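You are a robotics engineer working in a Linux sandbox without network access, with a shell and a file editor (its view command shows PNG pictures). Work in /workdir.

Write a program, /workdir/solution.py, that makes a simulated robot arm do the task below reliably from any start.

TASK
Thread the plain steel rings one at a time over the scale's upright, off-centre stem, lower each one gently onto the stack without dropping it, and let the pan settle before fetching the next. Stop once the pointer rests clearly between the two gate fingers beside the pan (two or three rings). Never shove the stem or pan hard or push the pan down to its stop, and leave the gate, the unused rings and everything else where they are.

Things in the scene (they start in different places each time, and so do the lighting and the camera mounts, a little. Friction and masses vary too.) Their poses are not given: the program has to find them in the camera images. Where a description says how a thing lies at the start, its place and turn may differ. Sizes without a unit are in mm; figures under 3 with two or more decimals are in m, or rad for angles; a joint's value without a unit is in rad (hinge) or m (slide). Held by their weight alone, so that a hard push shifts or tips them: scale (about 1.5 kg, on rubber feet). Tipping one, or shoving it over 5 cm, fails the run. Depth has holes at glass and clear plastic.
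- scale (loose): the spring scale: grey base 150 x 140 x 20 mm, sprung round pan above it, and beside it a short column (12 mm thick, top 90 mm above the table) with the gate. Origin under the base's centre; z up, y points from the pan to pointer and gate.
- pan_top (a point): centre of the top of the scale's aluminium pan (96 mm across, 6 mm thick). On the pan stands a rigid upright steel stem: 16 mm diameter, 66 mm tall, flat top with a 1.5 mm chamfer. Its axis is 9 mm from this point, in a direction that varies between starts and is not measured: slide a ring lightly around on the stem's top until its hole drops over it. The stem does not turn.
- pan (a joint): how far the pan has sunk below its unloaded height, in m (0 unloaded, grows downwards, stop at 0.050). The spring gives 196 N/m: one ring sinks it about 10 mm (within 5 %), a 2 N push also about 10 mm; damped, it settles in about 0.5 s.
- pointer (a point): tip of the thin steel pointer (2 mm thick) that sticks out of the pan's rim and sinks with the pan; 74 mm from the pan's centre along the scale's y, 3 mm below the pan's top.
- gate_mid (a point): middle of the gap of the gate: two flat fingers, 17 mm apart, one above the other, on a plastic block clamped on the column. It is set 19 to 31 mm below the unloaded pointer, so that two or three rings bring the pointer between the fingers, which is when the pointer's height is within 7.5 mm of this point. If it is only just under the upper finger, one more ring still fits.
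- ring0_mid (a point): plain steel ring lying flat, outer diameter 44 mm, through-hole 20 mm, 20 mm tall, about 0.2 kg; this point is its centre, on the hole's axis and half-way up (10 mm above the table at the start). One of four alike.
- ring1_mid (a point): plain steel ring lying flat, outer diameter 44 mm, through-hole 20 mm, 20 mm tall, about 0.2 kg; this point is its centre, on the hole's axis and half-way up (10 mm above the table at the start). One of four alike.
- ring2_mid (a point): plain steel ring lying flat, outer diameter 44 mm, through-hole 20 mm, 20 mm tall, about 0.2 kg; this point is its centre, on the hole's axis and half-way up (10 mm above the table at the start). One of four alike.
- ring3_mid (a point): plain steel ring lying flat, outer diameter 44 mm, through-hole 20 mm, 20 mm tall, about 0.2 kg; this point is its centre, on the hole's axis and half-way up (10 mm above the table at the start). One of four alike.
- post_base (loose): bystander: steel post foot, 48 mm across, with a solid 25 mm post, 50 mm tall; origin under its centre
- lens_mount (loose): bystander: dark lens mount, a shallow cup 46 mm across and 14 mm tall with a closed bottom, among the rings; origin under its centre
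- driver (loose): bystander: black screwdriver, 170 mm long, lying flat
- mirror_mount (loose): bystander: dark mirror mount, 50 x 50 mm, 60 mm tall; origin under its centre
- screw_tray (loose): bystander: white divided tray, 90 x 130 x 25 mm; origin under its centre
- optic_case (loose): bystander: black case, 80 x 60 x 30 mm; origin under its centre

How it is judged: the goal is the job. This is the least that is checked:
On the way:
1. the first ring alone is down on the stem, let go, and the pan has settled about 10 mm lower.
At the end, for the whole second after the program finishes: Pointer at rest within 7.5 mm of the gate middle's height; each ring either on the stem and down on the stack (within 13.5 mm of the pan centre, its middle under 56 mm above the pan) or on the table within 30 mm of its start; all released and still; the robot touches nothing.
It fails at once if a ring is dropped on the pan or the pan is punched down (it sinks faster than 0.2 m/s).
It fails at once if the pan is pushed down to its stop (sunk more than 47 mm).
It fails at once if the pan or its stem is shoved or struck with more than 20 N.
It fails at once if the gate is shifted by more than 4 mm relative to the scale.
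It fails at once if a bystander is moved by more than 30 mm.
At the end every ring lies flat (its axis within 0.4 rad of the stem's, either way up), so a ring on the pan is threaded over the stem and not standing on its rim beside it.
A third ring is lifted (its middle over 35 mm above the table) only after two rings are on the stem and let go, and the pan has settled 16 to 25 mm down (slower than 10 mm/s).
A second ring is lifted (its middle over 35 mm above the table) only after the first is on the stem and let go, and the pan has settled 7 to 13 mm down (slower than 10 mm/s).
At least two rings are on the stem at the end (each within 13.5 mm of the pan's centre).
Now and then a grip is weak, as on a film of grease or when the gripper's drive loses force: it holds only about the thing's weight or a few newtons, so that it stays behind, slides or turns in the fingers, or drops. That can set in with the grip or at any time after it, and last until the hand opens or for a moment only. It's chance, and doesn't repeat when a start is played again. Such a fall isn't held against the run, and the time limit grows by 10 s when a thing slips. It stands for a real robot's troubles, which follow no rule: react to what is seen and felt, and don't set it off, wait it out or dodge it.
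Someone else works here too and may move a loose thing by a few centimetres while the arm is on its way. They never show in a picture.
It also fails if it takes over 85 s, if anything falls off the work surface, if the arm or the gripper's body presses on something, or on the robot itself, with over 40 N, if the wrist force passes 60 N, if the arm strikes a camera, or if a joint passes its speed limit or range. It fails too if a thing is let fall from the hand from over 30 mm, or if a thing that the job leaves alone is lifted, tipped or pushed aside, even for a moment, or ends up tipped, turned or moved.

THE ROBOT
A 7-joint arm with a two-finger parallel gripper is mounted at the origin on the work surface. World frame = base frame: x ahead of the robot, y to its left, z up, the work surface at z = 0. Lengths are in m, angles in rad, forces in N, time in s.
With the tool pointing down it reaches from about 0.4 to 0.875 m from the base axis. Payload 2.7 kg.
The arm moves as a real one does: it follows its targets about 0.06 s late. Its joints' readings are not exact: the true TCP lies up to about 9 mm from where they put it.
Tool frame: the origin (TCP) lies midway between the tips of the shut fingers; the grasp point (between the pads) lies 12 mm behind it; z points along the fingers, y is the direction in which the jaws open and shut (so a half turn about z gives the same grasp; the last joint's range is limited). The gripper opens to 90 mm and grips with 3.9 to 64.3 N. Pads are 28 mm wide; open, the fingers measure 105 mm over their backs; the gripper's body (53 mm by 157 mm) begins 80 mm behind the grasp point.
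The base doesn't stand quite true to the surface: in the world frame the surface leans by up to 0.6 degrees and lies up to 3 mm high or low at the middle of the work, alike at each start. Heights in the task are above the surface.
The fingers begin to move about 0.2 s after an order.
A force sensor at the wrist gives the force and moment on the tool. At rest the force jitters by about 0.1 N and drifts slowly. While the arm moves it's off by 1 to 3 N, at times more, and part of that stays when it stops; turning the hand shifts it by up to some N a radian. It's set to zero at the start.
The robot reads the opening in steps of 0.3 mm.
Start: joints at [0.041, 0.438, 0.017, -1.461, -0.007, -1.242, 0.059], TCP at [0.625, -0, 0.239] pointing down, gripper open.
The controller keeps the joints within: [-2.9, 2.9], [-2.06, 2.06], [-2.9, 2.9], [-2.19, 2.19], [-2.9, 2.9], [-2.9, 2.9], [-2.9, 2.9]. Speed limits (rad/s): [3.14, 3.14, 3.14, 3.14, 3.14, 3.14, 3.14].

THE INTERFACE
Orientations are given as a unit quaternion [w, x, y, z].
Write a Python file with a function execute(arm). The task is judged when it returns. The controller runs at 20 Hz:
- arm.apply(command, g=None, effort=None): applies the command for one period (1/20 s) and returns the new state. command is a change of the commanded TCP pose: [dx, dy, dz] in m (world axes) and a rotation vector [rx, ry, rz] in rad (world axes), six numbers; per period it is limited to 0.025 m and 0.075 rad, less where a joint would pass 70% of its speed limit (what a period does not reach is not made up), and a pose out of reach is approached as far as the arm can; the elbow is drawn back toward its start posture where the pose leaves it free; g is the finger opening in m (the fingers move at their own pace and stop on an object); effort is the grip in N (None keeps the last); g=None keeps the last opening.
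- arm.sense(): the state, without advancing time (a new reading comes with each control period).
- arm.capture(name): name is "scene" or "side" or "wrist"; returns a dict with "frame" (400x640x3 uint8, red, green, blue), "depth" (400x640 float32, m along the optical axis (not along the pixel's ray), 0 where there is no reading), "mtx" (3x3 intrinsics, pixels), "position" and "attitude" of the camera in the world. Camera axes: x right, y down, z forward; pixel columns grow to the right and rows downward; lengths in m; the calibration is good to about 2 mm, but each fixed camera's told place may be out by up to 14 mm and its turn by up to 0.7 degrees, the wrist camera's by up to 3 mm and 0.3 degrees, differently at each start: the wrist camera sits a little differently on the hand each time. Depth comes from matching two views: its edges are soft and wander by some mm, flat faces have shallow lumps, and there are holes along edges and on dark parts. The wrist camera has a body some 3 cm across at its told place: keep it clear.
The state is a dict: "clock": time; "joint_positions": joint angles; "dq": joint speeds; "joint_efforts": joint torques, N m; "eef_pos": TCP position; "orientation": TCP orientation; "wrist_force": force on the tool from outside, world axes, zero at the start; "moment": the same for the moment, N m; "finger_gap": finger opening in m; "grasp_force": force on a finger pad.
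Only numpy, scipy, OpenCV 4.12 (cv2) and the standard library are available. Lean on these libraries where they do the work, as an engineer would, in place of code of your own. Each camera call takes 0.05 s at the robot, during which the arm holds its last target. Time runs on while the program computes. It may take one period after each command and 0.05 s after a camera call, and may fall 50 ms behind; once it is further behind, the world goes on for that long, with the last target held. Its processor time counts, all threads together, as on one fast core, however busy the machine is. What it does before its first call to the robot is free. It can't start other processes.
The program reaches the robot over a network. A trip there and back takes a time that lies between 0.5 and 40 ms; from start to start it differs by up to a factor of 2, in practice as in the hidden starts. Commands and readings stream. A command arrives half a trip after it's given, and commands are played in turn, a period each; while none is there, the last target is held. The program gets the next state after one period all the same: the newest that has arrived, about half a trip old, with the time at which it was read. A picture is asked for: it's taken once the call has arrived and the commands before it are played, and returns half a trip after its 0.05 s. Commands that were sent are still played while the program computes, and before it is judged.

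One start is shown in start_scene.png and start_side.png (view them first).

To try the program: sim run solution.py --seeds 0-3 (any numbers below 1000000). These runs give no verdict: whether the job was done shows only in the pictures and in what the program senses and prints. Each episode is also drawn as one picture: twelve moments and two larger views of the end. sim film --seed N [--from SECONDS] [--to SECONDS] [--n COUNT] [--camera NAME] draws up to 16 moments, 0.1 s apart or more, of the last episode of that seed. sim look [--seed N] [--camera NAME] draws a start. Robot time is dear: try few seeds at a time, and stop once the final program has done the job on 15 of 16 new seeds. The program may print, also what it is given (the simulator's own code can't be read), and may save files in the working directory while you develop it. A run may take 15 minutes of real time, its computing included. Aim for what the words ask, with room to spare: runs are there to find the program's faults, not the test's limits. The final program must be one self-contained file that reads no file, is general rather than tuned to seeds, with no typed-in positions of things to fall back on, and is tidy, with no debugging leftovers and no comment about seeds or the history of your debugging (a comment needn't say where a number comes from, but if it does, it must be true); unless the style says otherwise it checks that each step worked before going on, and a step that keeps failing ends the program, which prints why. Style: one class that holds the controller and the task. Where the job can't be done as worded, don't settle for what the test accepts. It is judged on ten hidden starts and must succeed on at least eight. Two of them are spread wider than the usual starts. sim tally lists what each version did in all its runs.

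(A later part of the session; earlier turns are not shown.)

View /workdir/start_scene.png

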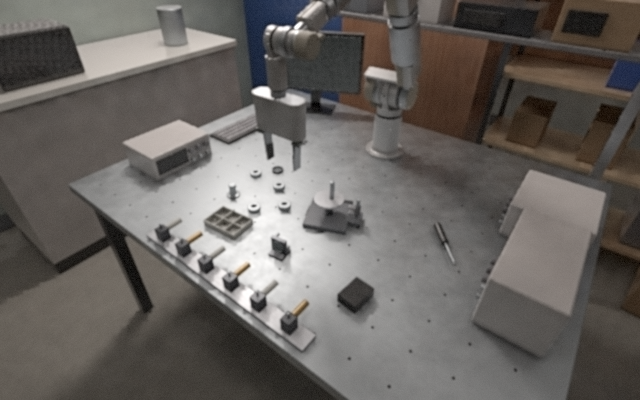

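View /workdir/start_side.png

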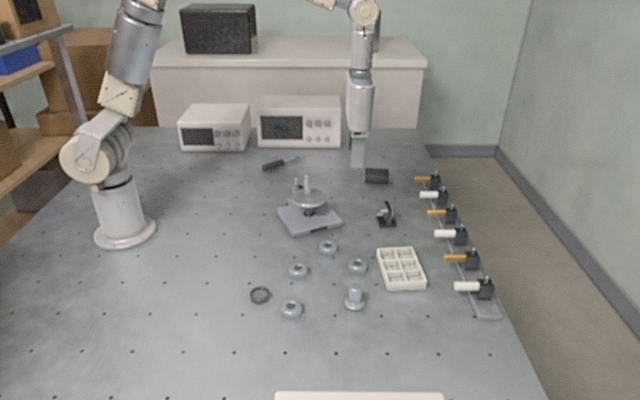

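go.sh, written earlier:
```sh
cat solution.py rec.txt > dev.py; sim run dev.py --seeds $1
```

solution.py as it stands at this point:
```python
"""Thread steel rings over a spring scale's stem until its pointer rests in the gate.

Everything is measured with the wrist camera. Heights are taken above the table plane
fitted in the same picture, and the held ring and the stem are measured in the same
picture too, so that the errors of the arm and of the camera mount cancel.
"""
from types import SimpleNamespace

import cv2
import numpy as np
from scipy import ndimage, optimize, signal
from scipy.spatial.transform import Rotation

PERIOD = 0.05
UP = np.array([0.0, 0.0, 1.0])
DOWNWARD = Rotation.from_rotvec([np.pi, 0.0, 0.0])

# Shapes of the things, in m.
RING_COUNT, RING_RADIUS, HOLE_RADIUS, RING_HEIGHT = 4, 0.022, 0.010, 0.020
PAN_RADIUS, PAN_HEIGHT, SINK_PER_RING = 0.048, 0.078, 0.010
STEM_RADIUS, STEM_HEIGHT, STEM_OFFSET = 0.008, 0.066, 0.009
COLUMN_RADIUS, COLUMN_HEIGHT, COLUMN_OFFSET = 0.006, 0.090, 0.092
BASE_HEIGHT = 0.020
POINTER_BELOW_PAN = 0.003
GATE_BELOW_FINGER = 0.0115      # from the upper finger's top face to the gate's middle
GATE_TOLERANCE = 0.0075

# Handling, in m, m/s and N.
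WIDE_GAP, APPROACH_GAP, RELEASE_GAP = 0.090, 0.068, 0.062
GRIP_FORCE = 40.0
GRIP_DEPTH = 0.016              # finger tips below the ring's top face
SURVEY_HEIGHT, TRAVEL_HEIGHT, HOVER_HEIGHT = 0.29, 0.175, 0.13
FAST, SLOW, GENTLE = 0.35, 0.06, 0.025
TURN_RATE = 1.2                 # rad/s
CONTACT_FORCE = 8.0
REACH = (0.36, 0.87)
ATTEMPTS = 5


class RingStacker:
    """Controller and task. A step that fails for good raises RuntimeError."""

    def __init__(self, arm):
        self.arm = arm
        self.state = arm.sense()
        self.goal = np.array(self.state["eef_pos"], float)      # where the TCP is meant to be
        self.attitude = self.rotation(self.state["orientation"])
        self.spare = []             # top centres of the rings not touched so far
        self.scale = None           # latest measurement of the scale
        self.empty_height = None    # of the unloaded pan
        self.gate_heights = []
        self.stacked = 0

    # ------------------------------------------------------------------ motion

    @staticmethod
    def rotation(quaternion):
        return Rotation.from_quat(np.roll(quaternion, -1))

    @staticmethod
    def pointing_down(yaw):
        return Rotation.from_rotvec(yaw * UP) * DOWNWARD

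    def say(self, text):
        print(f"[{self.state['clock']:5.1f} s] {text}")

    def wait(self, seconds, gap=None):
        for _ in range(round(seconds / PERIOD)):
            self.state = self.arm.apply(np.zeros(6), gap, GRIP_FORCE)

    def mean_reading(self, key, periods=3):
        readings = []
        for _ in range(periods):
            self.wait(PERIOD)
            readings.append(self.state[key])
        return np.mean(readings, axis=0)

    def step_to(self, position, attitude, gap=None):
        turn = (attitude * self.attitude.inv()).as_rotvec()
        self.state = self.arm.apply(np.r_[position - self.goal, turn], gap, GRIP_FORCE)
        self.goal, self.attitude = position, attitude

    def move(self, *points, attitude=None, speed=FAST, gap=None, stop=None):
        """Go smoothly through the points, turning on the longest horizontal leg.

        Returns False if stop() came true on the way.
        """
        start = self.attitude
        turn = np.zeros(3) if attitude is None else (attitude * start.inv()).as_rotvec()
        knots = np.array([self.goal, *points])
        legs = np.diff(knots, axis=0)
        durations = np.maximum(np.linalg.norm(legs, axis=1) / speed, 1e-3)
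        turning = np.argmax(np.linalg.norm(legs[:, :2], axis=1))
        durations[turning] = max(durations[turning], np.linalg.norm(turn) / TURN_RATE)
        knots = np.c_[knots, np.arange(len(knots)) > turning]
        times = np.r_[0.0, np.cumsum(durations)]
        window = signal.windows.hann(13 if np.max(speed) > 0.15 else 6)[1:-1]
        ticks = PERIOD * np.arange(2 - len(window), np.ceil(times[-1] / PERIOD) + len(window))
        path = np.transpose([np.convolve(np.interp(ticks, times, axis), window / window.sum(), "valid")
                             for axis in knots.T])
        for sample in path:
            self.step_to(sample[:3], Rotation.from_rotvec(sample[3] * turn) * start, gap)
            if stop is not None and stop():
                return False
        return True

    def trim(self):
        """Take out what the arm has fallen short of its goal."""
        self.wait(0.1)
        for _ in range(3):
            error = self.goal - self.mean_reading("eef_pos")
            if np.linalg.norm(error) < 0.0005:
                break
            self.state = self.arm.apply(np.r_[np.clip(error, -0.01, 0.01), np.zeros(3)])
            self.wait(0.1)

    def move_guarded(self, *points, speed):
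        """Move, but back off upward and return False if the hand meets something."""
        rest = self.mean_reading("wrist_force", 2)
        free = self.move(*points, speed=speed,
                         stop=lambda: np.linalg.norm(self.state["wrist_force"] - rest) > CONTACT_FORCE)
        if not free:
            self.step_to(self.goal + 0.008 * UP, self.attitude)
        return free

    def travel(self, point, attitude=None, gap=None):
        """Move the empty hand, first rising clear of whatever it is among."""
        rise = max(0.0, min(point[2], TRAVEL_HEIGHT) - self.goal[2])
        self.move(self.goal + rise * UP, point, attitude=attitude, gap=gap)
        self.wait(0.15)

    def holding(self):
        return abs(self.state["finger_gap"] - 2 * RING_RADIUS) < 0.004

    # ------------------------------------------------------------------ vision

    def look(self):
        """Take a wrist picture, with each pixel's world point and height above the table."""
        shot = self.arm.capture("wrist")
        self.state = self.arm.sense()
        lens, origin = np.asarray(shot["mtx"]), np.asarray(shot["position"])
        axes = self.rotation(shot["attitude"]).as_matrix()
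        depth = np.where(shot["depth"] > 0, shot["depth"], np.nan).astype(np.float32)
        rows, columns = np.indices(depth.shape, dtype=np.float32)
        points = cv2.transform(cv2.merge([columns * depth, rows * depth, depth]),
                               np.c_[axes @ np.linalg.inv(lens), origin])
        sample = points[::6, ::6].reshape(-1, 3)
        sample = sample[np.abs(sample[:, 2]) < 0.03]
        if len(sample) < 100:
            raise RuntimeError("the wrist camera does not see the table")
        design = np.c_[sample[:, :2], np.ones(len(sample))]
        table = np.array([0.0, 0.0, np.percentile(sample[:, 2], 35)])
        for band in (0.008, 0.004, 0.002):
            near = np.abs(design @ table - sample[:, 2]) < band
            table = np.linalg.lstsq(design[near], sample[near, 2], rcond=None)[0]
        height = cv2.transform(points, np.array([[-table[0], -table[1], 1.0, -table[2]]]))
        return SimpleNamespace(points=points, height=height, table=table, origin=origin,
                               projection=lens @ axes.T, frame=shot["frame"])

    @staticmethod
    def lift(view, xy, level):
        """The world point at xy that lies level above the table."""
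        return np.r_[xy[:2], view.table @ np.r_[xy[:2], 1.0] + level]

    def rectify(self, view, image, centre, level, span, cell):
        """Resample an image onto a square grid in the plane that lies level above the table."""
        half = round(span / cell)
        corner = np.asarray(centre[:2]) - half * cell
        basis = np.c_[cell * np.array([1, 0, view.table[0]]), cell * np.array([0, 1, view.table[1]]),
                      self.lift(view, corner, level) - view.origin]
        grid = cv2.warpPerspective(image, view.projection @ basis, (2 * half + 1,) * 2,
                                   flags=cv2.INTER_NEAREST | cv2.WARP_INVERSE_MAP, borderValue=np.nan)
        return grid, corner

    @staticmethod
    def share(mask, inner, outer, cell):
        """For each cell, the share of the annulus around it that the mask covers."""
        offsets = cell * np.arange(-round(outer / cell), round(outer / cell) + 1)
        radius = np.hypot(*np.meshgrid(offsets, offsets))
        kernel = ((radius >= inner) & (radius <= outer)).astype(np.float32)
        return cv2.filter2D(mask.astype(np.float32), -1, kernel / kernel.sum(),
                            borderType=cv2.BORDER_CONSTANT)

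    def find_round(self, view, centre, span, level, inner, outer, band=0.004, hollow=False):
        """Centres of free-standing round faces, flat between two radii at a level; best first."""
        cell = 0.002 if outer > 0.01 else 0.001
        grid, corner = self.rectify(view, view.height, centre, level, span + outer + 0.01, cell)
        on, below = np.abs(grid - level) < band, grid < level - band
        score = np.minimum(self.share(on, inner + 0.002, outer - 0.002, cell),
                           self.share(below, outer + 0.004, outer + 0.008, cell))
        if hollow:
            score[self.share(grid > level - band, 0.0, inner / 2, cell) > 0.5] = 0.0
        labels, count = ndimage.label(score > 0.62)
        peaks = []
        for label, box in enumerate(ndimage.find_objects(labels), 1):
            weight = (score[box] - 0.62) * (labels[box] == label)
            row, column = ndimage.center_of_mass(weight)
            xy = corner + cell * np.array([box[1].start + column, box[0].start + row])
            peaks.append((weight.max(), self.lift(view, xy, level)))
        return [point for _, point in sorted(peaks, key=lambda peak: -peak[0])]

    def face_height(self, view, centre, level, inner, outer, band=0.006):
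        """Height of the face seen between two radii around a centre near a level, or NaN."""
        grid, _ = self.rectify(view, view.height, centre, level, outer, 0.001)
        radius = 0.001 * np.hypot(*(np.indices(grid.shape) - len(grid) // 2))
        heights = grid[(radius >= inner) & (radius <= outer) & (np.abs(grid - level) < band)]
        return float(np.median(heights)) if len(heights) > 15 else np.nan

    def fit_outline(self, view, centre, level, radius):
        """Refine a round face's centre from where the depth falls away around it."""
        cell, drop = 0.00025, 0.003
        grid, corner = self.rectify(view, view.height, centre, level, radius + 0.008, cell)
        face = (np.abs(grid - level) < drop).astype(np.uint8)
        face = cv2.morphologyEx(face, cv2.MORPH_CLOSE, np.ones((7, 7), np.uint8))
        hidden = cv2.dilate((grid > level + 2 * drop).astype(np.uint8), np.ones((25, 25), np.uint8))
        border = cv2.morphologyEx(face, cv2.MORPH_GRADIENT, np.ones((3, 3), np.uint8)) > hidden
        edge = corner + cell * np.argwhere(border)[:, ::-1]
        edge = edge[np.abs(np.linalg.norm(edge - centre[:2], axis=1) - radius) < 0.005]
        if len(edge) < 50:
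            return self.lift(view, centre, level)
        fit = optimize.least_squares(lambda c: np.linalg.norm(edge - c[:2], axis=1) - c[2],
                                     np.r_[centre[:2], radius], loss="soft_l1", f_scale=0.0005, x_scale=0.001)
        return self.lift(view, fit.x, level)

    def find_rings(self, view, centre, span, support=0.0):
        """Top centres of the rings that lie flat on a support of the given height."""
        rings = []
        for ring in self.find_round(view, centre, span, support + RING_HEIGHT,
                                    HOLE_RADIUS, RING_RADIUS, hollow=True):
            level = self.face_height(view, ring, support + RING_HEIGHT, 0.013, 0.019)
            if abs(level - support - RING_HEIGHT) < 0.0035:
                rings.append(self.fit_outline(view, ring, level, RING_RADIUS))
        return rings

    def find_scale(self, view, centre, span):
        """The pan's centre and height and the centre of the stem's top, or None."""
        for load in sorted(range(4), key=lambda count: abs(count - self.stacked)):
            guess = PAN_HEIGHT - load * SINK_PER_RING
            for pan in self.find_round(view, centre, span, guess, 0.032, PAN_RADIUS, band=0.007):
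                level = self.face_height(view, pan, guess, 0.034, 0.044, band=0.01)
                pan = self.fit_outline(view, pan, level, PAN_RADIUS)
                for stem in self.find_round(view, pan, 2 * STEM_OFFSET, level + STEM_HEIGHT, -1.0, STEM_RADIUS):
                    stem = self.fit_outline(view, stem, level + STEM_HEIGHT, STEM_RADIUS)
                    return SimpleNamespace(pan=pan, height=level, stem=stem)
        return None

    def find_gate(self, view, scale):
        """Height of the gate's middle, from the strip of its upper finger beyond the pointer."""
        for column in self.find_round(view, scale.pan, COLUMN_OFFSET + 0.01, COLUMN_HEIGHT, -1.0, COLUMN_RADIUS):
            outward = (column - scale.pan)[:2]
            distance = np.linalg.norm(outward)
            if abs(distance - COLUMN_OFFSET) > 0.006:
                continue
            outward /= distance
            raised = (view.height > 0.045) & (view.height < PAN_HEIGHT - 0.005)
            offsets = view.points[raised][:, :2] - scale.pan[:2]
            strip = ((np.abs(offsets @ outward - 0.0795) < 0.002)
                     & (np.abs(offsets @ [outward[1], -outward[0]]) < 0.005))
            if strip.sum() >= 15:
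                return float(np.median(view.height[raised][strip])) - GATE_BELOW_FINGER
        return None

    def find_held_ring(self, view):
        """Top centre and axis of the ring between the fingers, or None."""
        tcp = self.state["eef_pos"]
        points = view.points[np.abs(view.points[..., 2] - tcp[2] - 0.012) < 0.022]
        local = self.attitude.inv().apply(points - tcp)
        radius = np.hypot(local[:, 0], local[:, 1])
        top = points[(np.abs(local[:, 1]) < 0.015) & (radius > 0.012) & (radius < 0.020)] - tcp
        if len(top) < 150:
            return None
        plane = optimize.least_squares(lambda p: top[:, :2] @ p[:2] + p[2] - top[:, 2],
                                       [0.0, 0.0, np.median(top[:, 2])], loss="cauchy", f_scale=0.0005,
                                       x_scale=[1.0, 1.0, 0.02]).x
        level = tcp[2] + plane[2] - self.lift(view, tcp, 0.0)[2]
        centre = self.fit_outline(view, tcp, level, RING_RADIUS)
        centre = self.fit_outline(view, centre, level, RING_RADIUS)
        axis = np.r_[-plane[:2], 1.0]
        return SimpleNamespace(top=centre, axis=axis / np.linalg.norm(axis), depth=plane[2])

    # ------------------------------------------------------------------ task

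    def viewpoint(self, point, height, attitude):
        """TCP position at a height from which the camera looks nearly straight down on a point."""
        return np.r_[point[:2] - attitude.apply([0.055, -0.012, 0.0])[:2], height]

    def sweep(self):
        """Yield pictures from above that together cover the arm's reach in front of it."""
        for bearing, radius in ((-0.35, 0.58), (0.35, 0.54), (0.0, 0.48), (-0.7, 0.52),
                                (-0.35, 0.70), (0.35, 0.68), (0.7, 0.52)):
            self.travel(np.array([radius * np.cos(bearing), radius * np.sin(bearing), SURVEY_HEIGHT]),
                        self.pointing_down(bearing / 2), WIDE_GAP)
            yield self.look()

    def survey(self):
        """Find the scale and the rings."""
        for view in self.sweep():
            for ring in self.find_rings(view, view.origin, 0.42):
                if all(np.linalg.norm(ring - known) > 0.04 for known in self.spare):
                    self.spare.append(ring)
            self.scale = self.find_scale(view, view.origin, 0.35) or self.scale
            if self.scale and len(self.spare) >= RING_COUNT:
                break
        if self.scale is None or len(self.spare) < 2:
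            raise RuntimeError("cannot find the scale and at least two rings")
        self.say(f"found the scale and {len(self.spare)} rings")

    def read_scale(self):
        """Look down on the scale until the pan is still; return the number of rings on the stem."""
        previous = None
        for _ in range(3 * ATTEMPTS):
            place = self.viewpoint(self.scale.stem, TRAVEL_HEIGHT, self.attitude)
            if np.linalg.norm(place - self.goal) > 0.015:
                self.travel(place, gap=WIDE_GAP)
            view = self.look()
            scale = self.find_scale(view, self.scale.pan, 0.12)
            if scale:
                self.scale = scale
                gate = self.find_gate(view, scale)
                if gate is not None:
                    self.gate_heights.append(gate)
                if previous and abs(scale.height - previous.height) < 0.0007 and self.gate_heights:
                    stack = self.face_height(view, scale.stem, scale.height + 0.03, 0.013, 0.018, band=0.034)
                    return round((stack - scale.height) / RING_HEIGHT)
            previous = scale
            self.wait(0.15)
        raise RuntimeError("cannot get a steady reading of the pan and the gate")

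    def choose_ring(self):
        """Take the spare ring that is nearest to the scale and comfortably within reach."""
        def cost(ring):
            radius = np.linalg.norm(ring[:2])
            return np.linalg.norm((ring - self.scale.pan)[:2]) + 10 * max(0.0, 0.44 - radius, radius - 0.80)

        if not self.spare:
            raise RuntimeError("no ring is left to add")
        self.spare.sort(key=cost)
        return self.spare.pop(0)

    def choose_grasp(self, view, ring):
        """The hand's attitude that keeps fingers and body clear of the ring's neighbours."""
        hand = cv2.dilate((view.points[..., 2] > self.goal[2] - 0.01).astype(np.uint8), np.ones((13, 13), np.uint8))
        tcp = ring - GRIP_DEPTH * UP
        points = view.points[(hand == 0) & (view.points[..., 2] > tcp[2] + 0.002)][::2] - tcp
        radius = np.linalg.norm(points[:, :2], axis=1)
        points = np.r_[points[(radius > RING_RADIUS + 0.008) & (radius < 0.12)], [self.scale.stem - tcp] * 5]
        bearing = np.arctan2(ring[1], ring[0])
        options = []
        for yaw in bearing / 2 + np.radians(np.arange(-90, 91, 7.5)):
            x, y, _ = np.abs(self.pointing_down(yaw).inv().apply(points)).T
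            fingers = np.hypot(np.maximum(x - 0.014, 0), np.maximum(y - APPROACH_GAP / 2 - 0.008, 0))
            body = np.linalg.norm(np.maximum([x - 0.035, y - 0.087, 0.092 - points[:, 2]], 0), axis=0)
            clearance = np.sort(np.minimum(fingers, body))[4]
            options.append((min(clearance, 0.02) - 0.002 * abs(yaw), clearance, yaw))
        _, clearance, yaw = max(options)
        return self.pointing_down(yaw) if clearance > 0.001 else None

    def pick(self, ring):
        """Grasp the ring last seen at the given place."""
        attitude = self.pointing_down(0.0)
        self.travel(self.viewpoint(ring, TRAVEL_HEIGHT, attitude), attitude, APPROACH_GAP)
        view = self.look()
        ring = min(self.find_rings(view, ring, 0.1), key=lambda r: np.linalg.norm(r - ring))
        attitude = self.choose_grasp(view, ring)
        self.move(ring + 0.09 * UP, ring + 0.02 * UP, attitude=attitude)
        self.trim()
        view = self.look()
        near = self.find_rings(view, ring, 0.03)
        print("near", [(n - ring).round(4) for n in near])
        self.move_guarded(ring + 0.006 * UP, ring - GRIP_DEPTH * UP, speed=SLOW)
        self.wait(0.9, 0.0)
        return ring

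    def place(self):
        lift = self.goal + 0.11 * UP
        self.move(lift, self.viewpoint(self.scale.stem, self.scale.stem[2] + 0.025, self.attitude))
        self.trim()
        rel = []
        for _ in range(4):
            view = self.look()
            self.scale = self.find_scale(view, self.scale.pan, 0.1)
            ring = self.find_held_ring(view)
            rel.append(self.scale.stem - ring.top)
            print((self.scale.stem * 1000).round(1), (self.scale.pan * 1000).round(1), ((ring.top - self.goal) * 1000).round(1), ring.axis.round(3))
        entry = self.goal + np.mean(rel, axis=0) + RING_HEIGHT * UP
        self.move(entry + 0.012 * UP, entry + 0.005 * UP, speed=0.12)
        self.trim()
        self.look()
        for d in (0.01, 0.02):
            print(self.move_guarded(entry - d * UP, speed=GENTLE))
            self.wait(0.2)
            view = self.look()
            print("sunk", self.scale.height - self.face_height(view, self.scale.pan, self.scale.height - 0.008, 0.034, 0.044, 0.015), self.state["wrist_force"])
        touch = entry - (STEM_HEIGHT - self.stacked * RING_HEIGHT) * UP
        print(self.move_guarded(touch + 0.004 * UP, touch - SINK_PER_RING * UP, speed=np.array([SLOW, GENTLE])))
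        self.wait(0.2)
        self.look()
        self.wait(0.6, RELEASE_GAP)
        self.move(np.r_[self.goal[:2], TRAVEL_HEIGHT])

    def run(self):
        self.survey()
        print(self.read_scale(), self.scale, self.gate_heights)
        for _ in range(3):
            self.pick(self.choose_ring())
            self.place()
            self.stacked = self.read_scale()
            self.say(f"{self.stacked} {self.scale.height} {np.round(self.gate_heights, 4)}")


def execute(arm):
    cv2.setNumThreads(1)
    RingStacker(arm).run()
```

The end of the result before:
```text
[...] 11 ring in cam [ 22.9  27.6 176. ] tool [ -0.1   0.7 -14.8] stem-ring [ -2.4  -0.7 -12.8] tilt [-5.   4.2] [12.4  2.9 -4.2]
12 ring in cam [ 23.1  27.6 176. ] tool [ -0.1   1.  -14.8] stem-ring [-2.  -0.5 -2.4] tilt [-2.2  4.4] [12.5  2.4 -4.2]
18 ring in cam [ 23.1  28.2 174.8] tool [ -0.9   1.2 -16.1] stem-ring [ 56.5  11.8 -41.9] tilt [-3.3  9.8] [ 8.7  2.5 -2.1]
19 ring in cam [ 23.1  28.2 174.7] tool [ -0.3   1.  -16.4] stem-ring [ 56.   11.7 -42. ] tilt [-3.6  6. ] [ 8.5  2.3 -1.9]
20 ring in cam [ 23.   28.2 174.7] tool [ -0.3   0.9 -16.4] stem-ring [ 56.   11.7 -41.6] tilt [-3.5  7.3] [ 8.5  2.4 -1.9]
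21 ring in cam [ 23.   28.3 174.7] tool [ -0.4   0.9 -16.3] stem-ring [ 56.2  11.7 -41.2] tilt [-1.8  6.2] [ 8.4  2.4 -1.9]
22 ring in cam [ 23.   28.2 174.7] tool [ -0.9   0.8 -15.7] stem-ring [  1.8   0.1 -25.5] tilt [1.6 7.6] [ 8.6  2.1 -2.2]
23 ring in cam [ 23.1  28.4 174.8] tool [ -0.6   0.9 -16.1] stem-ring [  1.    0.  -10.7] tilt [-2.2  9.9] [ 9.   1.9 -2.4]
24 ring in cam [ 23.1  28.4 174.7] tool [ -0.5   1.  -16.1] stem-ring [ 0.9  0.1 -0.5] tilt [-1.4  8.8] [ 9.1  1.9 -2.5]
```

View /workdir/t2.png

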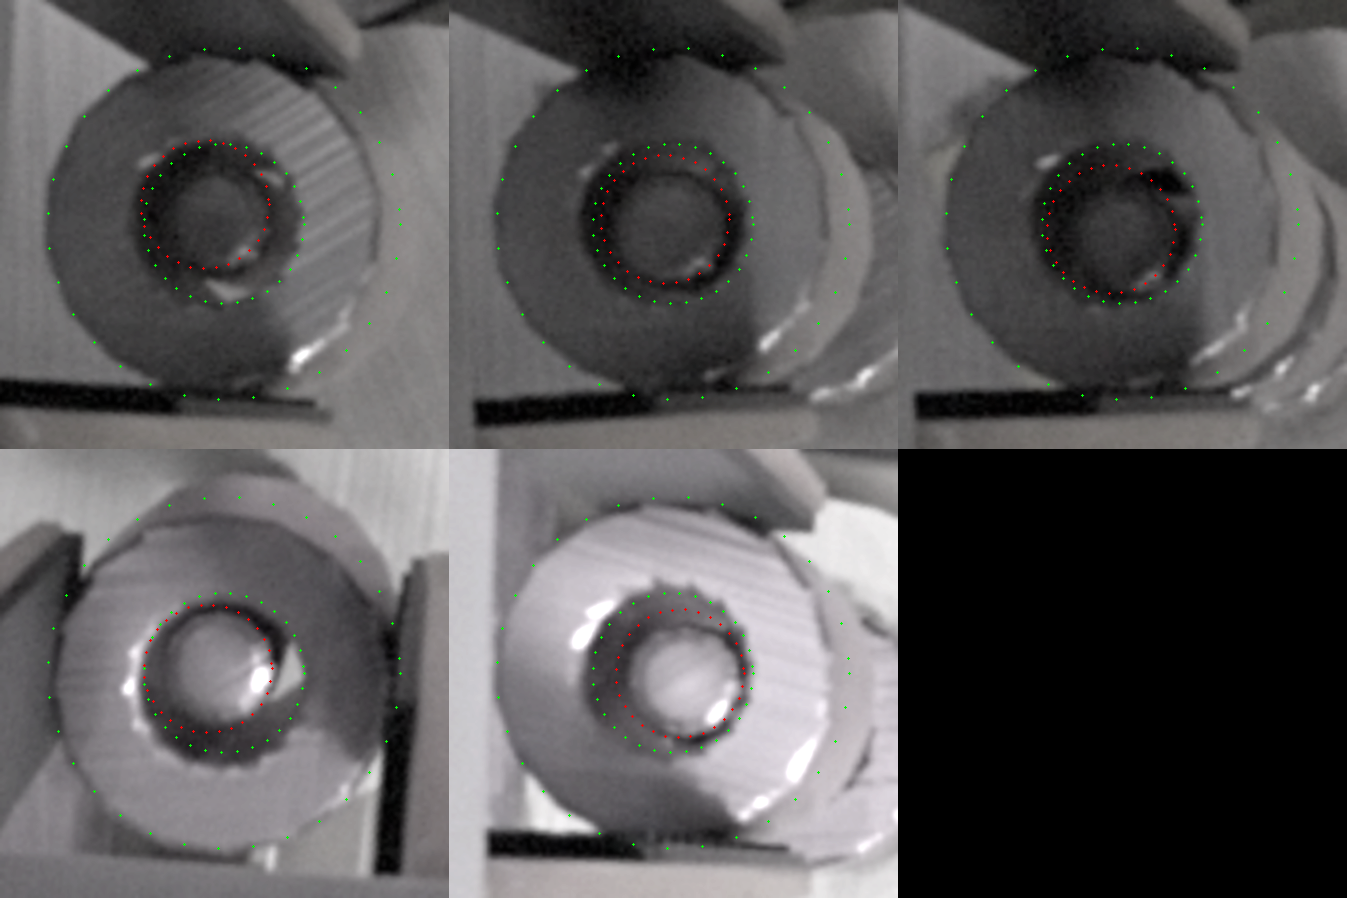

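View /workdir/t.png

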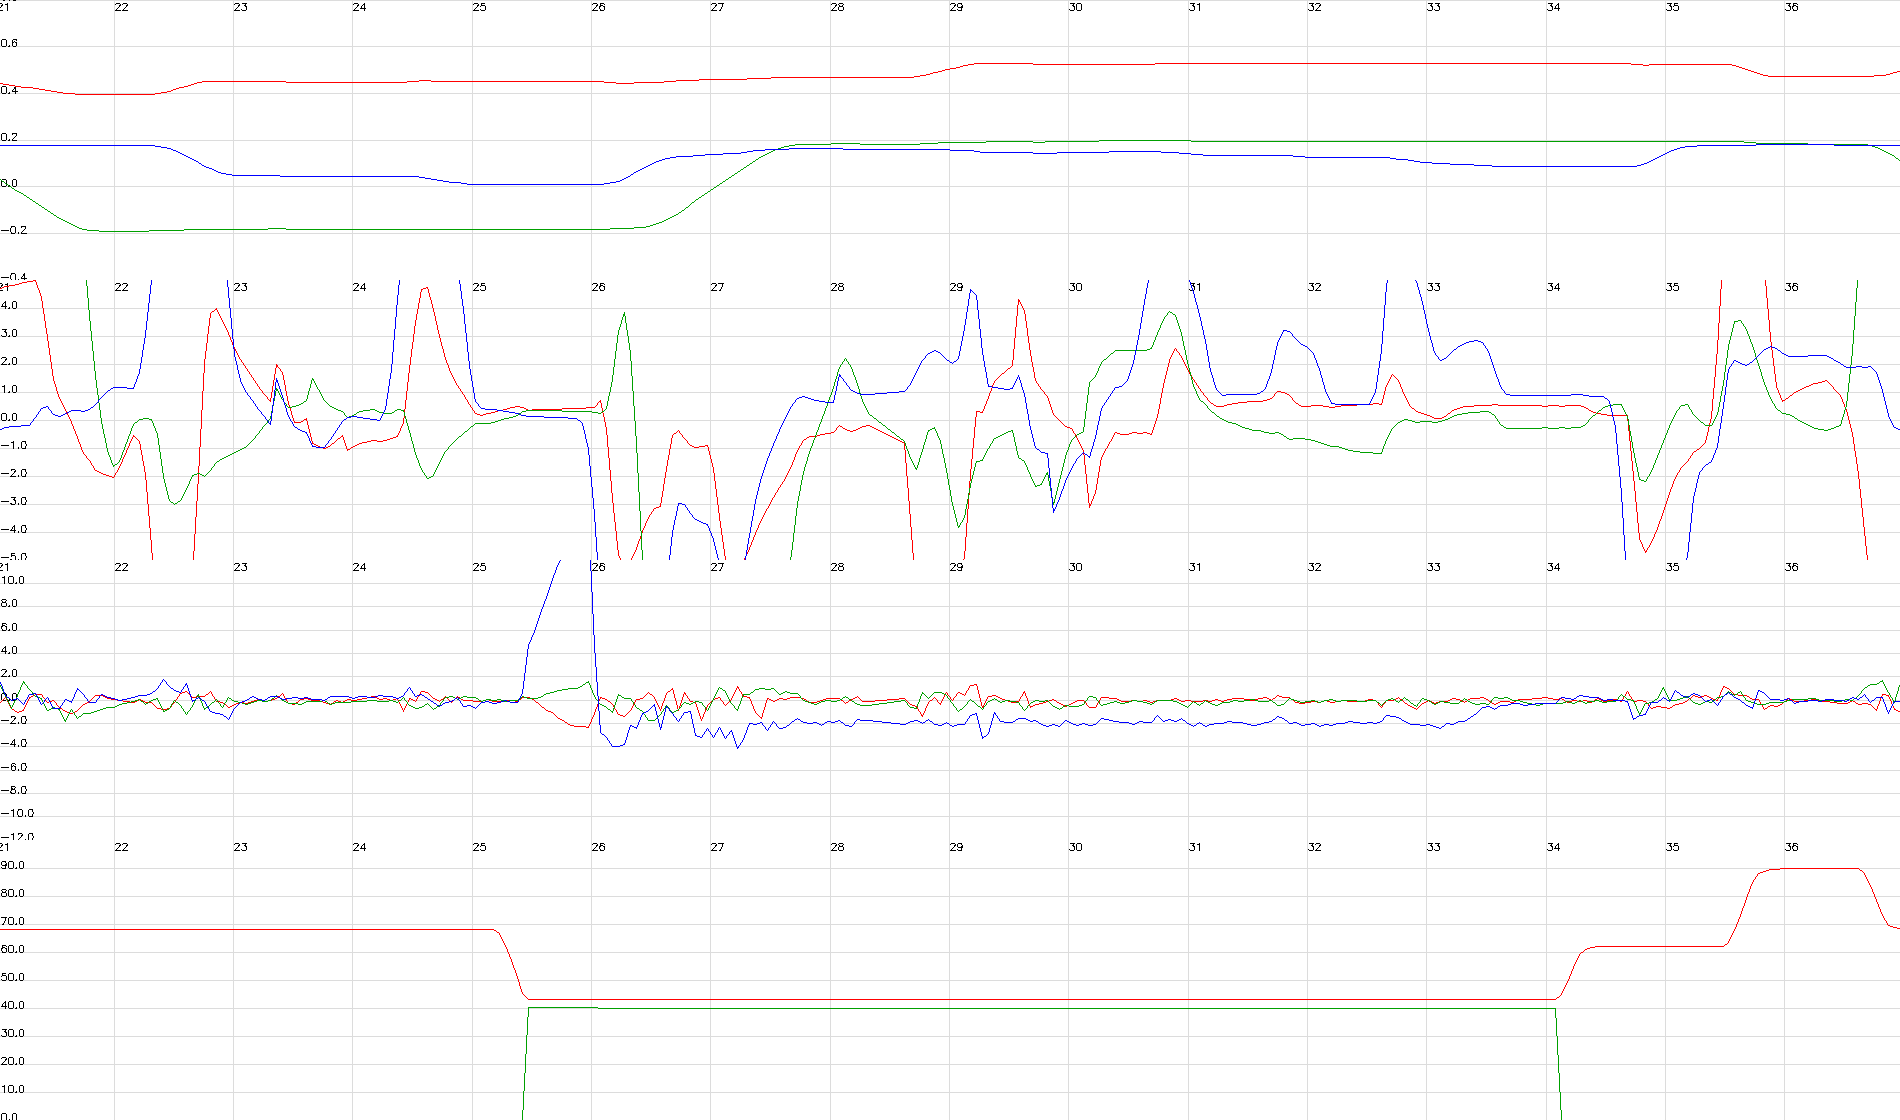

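```bash
cd /workdir; cat > ed.py <<'E'
s=open('solution.py').read()
def between(a,b,new):
    global s
    i=s.index(a);j=s.index(b,i) if b else len(s)
    s=s[:i]+new+s[j:]
def rep(a,b):
    global s
    assert s.count(a)==1,a
    s=s.replace(a,b)
def save(): open('solution.py','w').write(s)
E
cat > e1.py <<'E'
from ed import *
between("# Handling,","class RingStacker",'''# Handling, in m, s, rad and N.
WIDE_GAP, APPROACH_GAP, RELEASE_GAP = 0.090, 0.068, 0.062
GRIP_GAP = 0.028                # the fingers cannot close on the stem if the ring gets away
GRIP_FORCE = 45.0
GRIP_DEPTH = 0.016              # finger tips below the ring's top face
SURVEY_HEIGHT, TRAVEL_HEIGHT, CARRY_HEIGHT = 0.29, 0.18, 0.11
FAST, MODERATE, SLOW, GENTLE = 0.33, 0.12, 0.06, 0.025
TURN_RATE = 1.2
CONTACT_FORCE = 8.0
REACH = (0.40, 0.82)
ATTEMPTS = 6


''')
between("        self.goal = np.array(self.state","    # ---",'''        self.goal = np.array(self.state["eef_pos"], float)      # commanded pose of the TCP
        self.attitude = self.rotation(self.state["orientation"])
        self.spare = []             # top centres of the rings not touched so far
        self.ring = None            # where the ring being worked on was last known to be
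        self.picked_at = None       # pose of the TCP at the latest grasp
        self.scale = None           # latest measurement of the scale
        self.stacked = 0

''')
rep('''    def wait(self''','''    def setback(self, reason):
        self.say(reason)
        return False

    def wait(self''')
between("    def trim(","    def move_guarded",'''    def settle(self, tolerance=0.003):
        """Let the arm catch up; if it has stopped short of the goal, carry on from where it is."""
        self.wait(0.1)
        for _ in range(12):
            error = np.linalg.norm(self.goal - self.state["eef_pos"])
            if error < tolerance:
                return
            self.wait(PERIOD)
        if error > 0.005:
            self.goal = self.mean_reading("eef_pos")
            self.attitude = self.rotation(self.state["orientation"])

''')
between("    def travel(","    # ---",'''    def near_stem(self, point):
        return self.scale is not None and np.linalg.norm((point - self.scale.stem)[:2]) < 0.13

    def travel(self, point, attitude=None):
        """Move the open hand, first rising clear of whatever it is among."""
        above = np.r_[self.goal[:2], max(self.goal[2], TRAVEL_HEIGHT)]
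        if self.near_stem(above) and self.goal[2] < TRAVEL_HEIGHT - 0.005:
            self.move(above)
        self.move(above, point, attitude=attitude)
        self.settle()

    def holding(self):
        return abs(self.state["finger_gap"] - 2 * RING_RADIUS) < 0.005

    def firm(self):
        return self.holding() and self.state["grasp_force"] > 0.6 * GRIP_FORCE

    def release(self):
        for _ in range(30):
            self.wait(PERIOD, RELEASE_GAP)
            if self.state["finger_gap"] > RELEASE_GAP - 0.004:
                return
        raise RuntimeError("the hand does not open")

''')
rep(''', frame=shot["frame"])''',')')
rep("labels, count =","labels, _ =")
rep('''"""Refine a round face's centre from where the depth falls away around it."""''','''"""Refine a round face's centre by fitting a circle to the contour just below it."""''')
rep("centre, level, radius + 0.008, cell)","centre, level - drop, radius + 0.008, cell)")
rep("self.share(on, inner + 0.002, outer - 0.002, cell)","self.share(on, inner, outer - 0.002, cell)")
rep("HOLE_RADIUS, RING_RADIUS, hollow","HOLE_RADIUS + 0.002, RING_RADIUS, hollow")
rep("guess, 0.032, PAN","guess, 0.034, PAN")
rep("-1.0, STEM_RADIUS","0.0, STEM_RADIUS")
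rep("-1.0, COLUMN_RADIUS","0.0, COLUMN_RADIUS")
rep("from the strip of its upper finger beyond the pointer.","from its upper finger once the pointer is down; or None.")
rep("outward - 0.0795) < 0.002","outward - 0.0775) < 0.0035")
between("    def find_held_ring","    # ---",'''    def find_held_ring(self, view):
        """Top centre (from the TCP) and tilt of the ring between the fingers, or None."""
        tcp = self.state["eef_pos"]
        points = view.points[np.abs(view.points[..., 2] - tcp[2] - 0.014) < 0.02] - tcp
        local = self.attitude.inv().apply(points)
        radius = np.hypot(local[:, 0], local[:, 1])
        top = points[(np.abs(local[:, 1]) < 0.015) & (radius > 0.012) & (radius < 0.020)]
        if len(top) < 150:
            return None
        plane = optimize.least_squares(lambda p: top[:, :2] @ p[:2] + p[2] - top[:, 2],
                                       [0.0, 0.0, np.median(top[:, 2])], loss="cauchy", f_scale=0.0005,
                                       x_scale=[1.0, 1.0, 0.02]).x
        level = tcp[2] + plane[2] - self.lift(view, tcp, 0.0)[2]
        centres = self.find_round(view, tcp, 0.015, level, HOLE_RADIUS + 0.002, RING_RADIUS) + [tcp]
        centre = self.fit_outline(view, self.fit_outline(view, centres[0], level, RING_RADIUS), level, RING_RADIUS)
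        return SimpleNamespace(offset=centre - tcp, tilt=np.arctan(np.linalg.norm(plane[:2] - view.table[:2])))

''')
between("    def viewpoint","    def choose_grasp",'''    def viewpoint(self, point, height, attitude):
        """TCP position at a height from which the camera looks nearly straight down on a point."""
        xy = point[:2] - attitude.apply([0.06, -0.015, 0.0])[:2]
        radius = np.linalg.norm(xy)
        return np.r_[xy * np.clip(radius, *REACH) / radius, height]

    def look_from(self, point, attitude):
        self.travel(point, attitude)
        return self.look()

    def sweep(self):
        """Yield pictures from above that together cover the arm's reach in front of it."""
        for bearing, radius in ((-0.35, 0.58), (0.35, 0.56), (0.0, 0.48), (-0.7, 0.52),
                                (-0.35, 0.70), (0.35, 0.70), (0.7, 0.52)):
            yield self.look_from(np.array([radius * np.cos(bearing), radius * np.sin(bearing), SURVEY_HEIGHT]),
                                 self.pointing_down(bearing / 2))

    def survey(self):
        """Find the scale and the rings."""
        for view in self.sweep():
            rings = self.find_rings(view, view.origin, 0.42)
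            self.spare = rings + [known for known in self.spare
                                  if all(np.linalg.norm(ring - known) > 0.045 for ring in rings)]
            self.scale = self.find_scale(view, view.origin, 0.35) or self.scale
            if self.scale and len(self.spare) >= RING_COUNT:
                break
        if self.scale is None or len(self.spare) < 2:
            raise RuntimeError("cannot find the scale and at least two rings")
        self.say(f"found the scale and {len(self.spare)} rings")

    def read_scale(self):
        """Watch the scale until the pan is still; count the rings on the stem and read the gate."""
        previous = None
        for attempt in range(2 * ATTEMPTS):
            place = self.viewpoint(self.scale.stem, TRAVEL_HEIGHT + 0.03 * (attempt // 4), DOWNWARD)
            if np.linalg.norm(place - self.goal) > 0.015:
                self.travel(place, DOWNWARD)
            view = self.look()
            scale = self.find_scale(view, self.scale.pan, 0.12)
            if scale:
                self.scale = scale
                stack = self.face_height(view, scale.stem, scale.height + 0.03, 0.013, 0.018, band=0.034)
                scale.load = np.round((stack - scale.height) / RING_HEIGHT)
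                scale.gate = self.find_gate(view, scale)
                still = previous is not None and abs(scale.height - previous.height) < 0.0005
                if still and (scale.load < 2 or scale.gate is not None):
                    return
            previous = scale
            self.wait(0.1)
        raise RuntimeError("cannot get a steady reading of the pan and the gate")

    def choose_ring(self):
        """Take the spare ring that is near the scale, comfortably within reach and free to grasp."""
        def cost(ring):
            radius, distance = np.linalg.norm(ring[:2]), np.linalg.norm((ring - self.scale.pan)[:2])
            return distance + 10 * max(0.0, 0.44 - radius, radius - 0.80, 0.14 - distance)

        self.spare.sort(key=cost)
        for _ in range(len(self.spare)):
            self.ring = self.spare.pop(0)
            attitude = self.inspect_ring()
            if attitude is not None:
                return attitude
            self.spare.append(self.ring)
        raise RuntimeError("no spare ring can be grasped")

    def track_ring(self, view, span):
        """Find the ring being worked on in a picture, telling it from the spare ones."""
        rings = self.find_rings(view, self.ring, span)
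        for index, known in enumerate(self.spare):
            rings.sort(key=lambda ring: np.linalg.norm(ring - known))
            if rings and np.linalg.norm(rings[0] - known) < min(0.05, np.linalg.norm(rings[0] - self.ring)):
                self.spare[index] = rings.pop(0)
        if not rings:       # it may have fallen onto the scale's base or pan
            for support in (BASE_HEIGHT, PAN_HEIGHT - (self.stacked + 1) * SINK_PER_RING):
                rings += [ring for ring in self.find_rings(view, self.scale.pan, 0.11, support)
                          if np.linalg.norm((ring - self.scale.stem)[:2]) > RING_RADIUS]
        if rings:
            self.ring = min(rings, key=lambda ring: np.linalg.norm(ring - self.ring))
        return bool(rings)

    def inspect_ring(self):
        """Look down on the ring; return the attitude in which to grasp it, or None."""
        view = self.look_from(self.viewpoint(self.ring, TRAVEL_HEIGHT, DOWNWARD), DOWNWARD)
        return self.choose_grasp(view, self.ring) if self.track_ring(view, 0.12) else None

    def recover_ring(self):
        """Find the same ring again after a setback; return the attitude in which to grasp it."""
        expected = self.ring
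        attitude = self.inspect_ring()
        if np.linalg.norm((self.ring - expected)[:2]) > 0.05:
            attitude = self.inspect_ring()
        if attitude is None and any(self.track_ring(view, 0.5) for view in self.sweep()):
            attitude = self.inspect_ring()
        if attitude is None:
            raise RuntimeError("the ring does not lie flat anywhere the hand can grasp it")
        return attitude

''')
between("    def pick(",None,'''    def pick(self, attitude):
        """Grasp the ring, checking from just above it that it is still there."""
        self.move(self.ring + 0.11 * UP, self.ring + 0.02 * UP, attitude=attitude, gap=APPROACH_GAP)
        self.settle()
        rings = self.find_rings(view := self.look(), self.ring, 0.02,
                                self.ring[2] - self.lift(view, self.ring, RING_HEIGHT)[2])
        if not rings or np.linalg.norm(rings[0] - self.ring) > 0.008:
            return self.setback("the ring is no longer where it was")
        self.ring = rings[0]
        if not self.move_guarded(self.ring + 0.01 * UP, self.ring - GRIP_DEPTH * UP, speed=SLOW):
            return self.setback("the fingers met something on the way down to the ring")
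        self.picked_at = self.goal, self.attitude
        for _ in range(20):
            self.wait(PERIOD, GRIP_GAP)
            if self.firm():
                return True
        return self.setback("the grip on the ring is not firm")

    def carry(self):
        """Bring the ring to just short of the stem and above its top, the camera facing it."""
        start, stem = self.goal, self.scale.stem
        bearing = np.arctan2(stem[1], stem[0])
        heading = np.arctan2(*(stem - start)[1::-1])
        attitude = self.pointing_down(np.clip(heading, bearing - 0.6, bearing + 0.6))
        end = self.viewpoint(stem, stem[2] + 0.03, attitude)

        def slipping():
            at_start = np.linalg.norm((self.goal - start)[:2]) < 0.01
            return not (self.firm() if at_start else self.holding())

        if self.near_stem(start):
            outward = (start - self.scale.pan) * [1, 1, 0]
            overhang = max(0.0, (PAN_RADIUS + RING_RADIUS + 0.006) / np.linalg.norm(outward) - 1)
            clear = start + 0.004 * UP + overhang * outward * (start[2] < self.scale.pan[2])
            end[2] = TRAVEL_HEIGHT
            arrived = (self.move(start + 0.004 * UP, clear, speed=SLOW, stop=slipping)
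                       and self.move(np.r_[clear[:2], end[2]], stop=slipping)
                       and self.move(end, attitude=attitude, stop=slipping))
        else:
            back = (start - end) * [1, 1, 0]
            crest = end + back * min(1.0, 0.14 / np.linalg.norm(back))
            arrived = self.move(np.r_[start[:2], CARRY_HEIGHT], crest, end, attitude=attitude, stop=slipping)
        return arrived or self.setback("the grip gave way")

    def put_back(self):
        """Set the ring down where it was picked up."""
        place, attitude = self.picked_at
        if np.linalg.norm((self.goal - place)[:2]) > 0.02:
            self.move(np.r_[self.goal[:2], TRAVEL_HEIGHT], speed=MODERATE)
            self.move(np.r_[place[:2], TRAVEL_HEIGHT], attitude=attitude, stop=lambda: not self.holding())
        if self.holding():
            self.move(np.r_[place[:2], min(self.goal[2], place[2] + 0.025)], speed=MODERATE)
            self.move_guarded(place + 0.002 * UP, speed=GENTLE)

    def aim(self):
        """The TCP position at which the ring's hole meets the stem's top, and the stem's axis; or None."""
        self.settle()
        entries = []
        for _ in range(ATTEMPTS):
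            view = self.look()
            scale, ring = self.find_scale(view, self.scale.pan, 0.08), self.find_held_ring(view)
            if not self.holding() or ring is None or ring.tilt > 0.1 or ring.offset[2] < 0.004:
                return None
            if scale is None:       # hidden behind the ring: step back for a wider view
                self.move(self.goal + self.attitude.apply([-0.02, 0.0, -0.025]), speed=MODERATE)
                self.settle()
                continue
            self.scale = scale
            entries.append(scale.stem + RING_HEIGHT * UP - ring.offset)
            if len(entries) == 2:
                return np.mean(entries, axis=0), np.r_[-view.table[:2], 1.0]
        return None

    def lower(self, point, speed, rest):
        """Lower the ring along the stem to a point, giving way to sideways force."""
        steps = max(1, round(np.linalg.norm(point - self.goal) / (speed * PERIOD)))
        advance = (point - self.goal) / steps
        for _ in range(steps):
            force = self.state["wrist_force"] - rest
            if not self.holding() or np.linalg.norm(force) > CONTACT_FORCE:
                return False
            excess = (force - np.clip(force, -0.8, 0.8)) * [1, 1, 0]
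            self.step_to(self.goal + advance + np.clip(0.0001 * excess, -0.0003, 0.0003), self.attitude)
        return True

    def pan_pressed(self):
        """Whether the pan stands lower than before, as it does if the ring rests on the stem's top."""
        self.wait(0.1)
        height = self.face_height(self.look(), self.scale.pan, self.scale.height - 0.006, 0.034, 0.044, band=0.012)
        return not height > self.scale.height - 0.003

    def feel_for_hole(self, rest):
        """Slide the ring in a spiral on the stem's top until the pan comes back up."""
        centre = self.goal
        for index in range(1, 28):
            if not self.pan_pressed():
                return True
            angle = 3.0 * np.sqrt(index)
            point = centre + 0.00042 * angle * np.array([np.cos(angle), np.sin(angle), 0.0])
            if not self.lower(point, 0.012, rest):
                break
        return False

    def thread(self):
        """Thread the ring over the stem and lower it until the spring carries its weight."""
        aim = self.aim()
        if aim is None:
            return self.setback("the ring has slipped in the fingers, or the stem is out of sight")
        entry, axis = aim
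        if not self.move(entry + 0.022 * axis, entry + 0.008 * axis, speed=MODERATE,
                         stop=lambda: not self.holding()):
            return self.setback("the grip gave way above the stem")
        self.settle(0.0015)
        rest = self.mean_reading("wrist_force", 2)
        if not (self.lower(entry - 0.008 * axis, GENTLE, rest) and self.feel_for_hole(rest)):
            return self.setback("the ring did not go over the stem")
        touch = entry[2] - STEM_HEIGHT + self.stacked * RING_HEIGHT
        for height, speed in ((touch + 0.004, SLOW), (touch - SINK_PER_RING, GENTLE)):
            if not self.lower(self.goal + (height - self.goal[2]) * axis, speed, rest):
                return self.setback("the ring jammed or slipped on the stem")
        self.release()
        return True

    def add_ring(self):
        """Put one more ring on the stack, staying with the same ring through any setbacks."""
        attitude = self.choose_ring()
        for _ in range(ATTEMPTS):
            grasped = self.pick(attitude)
            if not (grasped and self.carry() and self.thread()):
                if self.holding():
                    self.put_back()
                self.release()
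            if grasped:
                self.ring = self.goal + GRIP_DEPTH * UP
            if self.near_stem(self.ring):
                self.read_scale()
                if self.scale.load > self.stacked:
                    self.stacked += 1
                    self.say(f"ring {self.stacked} is on the stack, and the pan has settled "
                             f"{1000 * (PAN_HEIGHT - self.scale.height):.1f} mm down")
                    return
            attitude = self.recover_ring()
        raise RuntimeError(f"ring {self.stacked + 1} is not on the stack after {ATTEMPTS} attempts")

    def pointer_above_gate(self):
        return self.scale.height - POINTER_BELOW_PAN - self.scale.gate

    def run(self):
        self.wait(0.3)
        self.goal = self.mean_reading("eef_pos")
        self.survey()
        self.add_ring()
        self.add_ring()
        if self.pointer_above_gate() > SINK_PER_RING / 2:       # a third brings it nearer the middle
            self.add_ring()
        offset = self.pointer_above_gate()
        if abs(offset) > GATE_TOLERANCE:
            raise RuntimeError(f"the pointer rests outside the gate, {1000 * offset:+.1f} mm from its middle")
        self.say(f"done: the pointer rests {1000 * offset:+.1f} mm from the gate's middle")


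def execute(arm):
    cv2.setNumThreads(1)
    stacker = RingStacker(arm)
    try:
        stacker.run()
    except RuntimeError as reason:
        stacker.say(f"giving up: {reason}")
''')
rep("WIDE_GAP, APPROACH_GAP, RELEASE_GAP = 0.090, ","APPROACH_GAP, RELEASE_GAP = ")
rep('''        rings = self.find_rings(view := self.look(), self.ring, 0.02,
                                self.ring[2]''','''        view = self.look()
        rings = self.find_rings(view, self.ring, 0.02, self.ring[2]''')
save()
E
python3 e1.py; rm dat/r*; sh go.sh 3-6
```

```text
seed 3: ran (31.52 s, 0.23 s of it while the program computed)
  peaks (forces smoothed over 0.04 s; joint_speed as a share of its limit): {'wrist_N': 7.21, 'joint_speed': 0.38}; upsets: ['ring0 was moved 25 mm at 2.8 s']
  printed:
    [  3.8 s] found the scale and 4 rings
    [ 17.0 s] ring 1 is on the stack, and the pan has settled 9.8 mm down
    [ 30.1 s] ring 2 is on the stack, and the pan has settled 19.6 mm down
    [ 30.1 s] done: the pointer rests +4.8 mm from the gate's middle
    dat/r36289
seed 4: ran (51.14 s, 0.28 s of it while the program computed)
  peaks (forces smoothed over 0.04 s; joint_speed as a share of its limit): {'wrist_N': 12.24, 'joint_speed': 0.37}
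  printed:
    [  5.1 s] found the scale and 5 rings
    [ 17.8 s] ring 1 is on the stack, and the pan has settled 9.6 mm down
    [ 31.3 s] ring 2 is on the stack, and the pan has settled 19.9 mm down
    [ 36.3 s] the grip gave way
    [ 49.8 s] ring 3 is on the stack, and the pan has settled 30.2 mm down
    [ 49.8 s] done: the pointer rests -2.6 mm from the gate's middle
    dat/r36903
seed 5: ran (32.93 s, 0.35 s of it while the program computed)
  peaks (forces smoothed over 0.04 s; joint_speed as a share of its limit): {'wrist_N': 3.65, 'joint_speed': 0.35}
  printed:
    [  7.0 s] found the scale and 4 rings
    [ 20.2 s] ring 1 is on the stack, and the pan has settled 9.4 mm down
    [ 31.6 s] ring 2 is on the stack, and the pan has settled 19.7 mm down
    [ 31.6 s] done: the pointer rests -0.6 mm from the gate's middle
    dat/r35838
seed 6: ran (43.8 s, 0.23 s of it while the program computed)
  peaks (forces smoothed over 0.04 s; joint_speed as a share of its limit): {'wrist_N': 9.26, 'joint_speed': 0.36}
  printed:
    [  3.8 s] found the scale and 4 rings
    [ 16.8 s] ring 1 is on the stack, and the pan has settled 9.7 mm down
    [ 29.7 s] ring 2 is on the stack, and the pan has settled 19.6 mm down
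    [ 42.4 s] ring 3 is on the stack, and the pan has settled 29.8 mm down
    [ 42.4 s] done: the pointer rests -2.1 mm from the gate's middle
    dat/r36644
seed 3 drawn, picture: /workdir/pics/film_9_3.png
seed 4 drawn, picture: /workdir/pics/film_9_4.png
seed 5 drawn, picture: /workdir/pics/film_9_5.png
seed 6 drawn, picture: /workdir/pics/film_9_6.png
4 run
```

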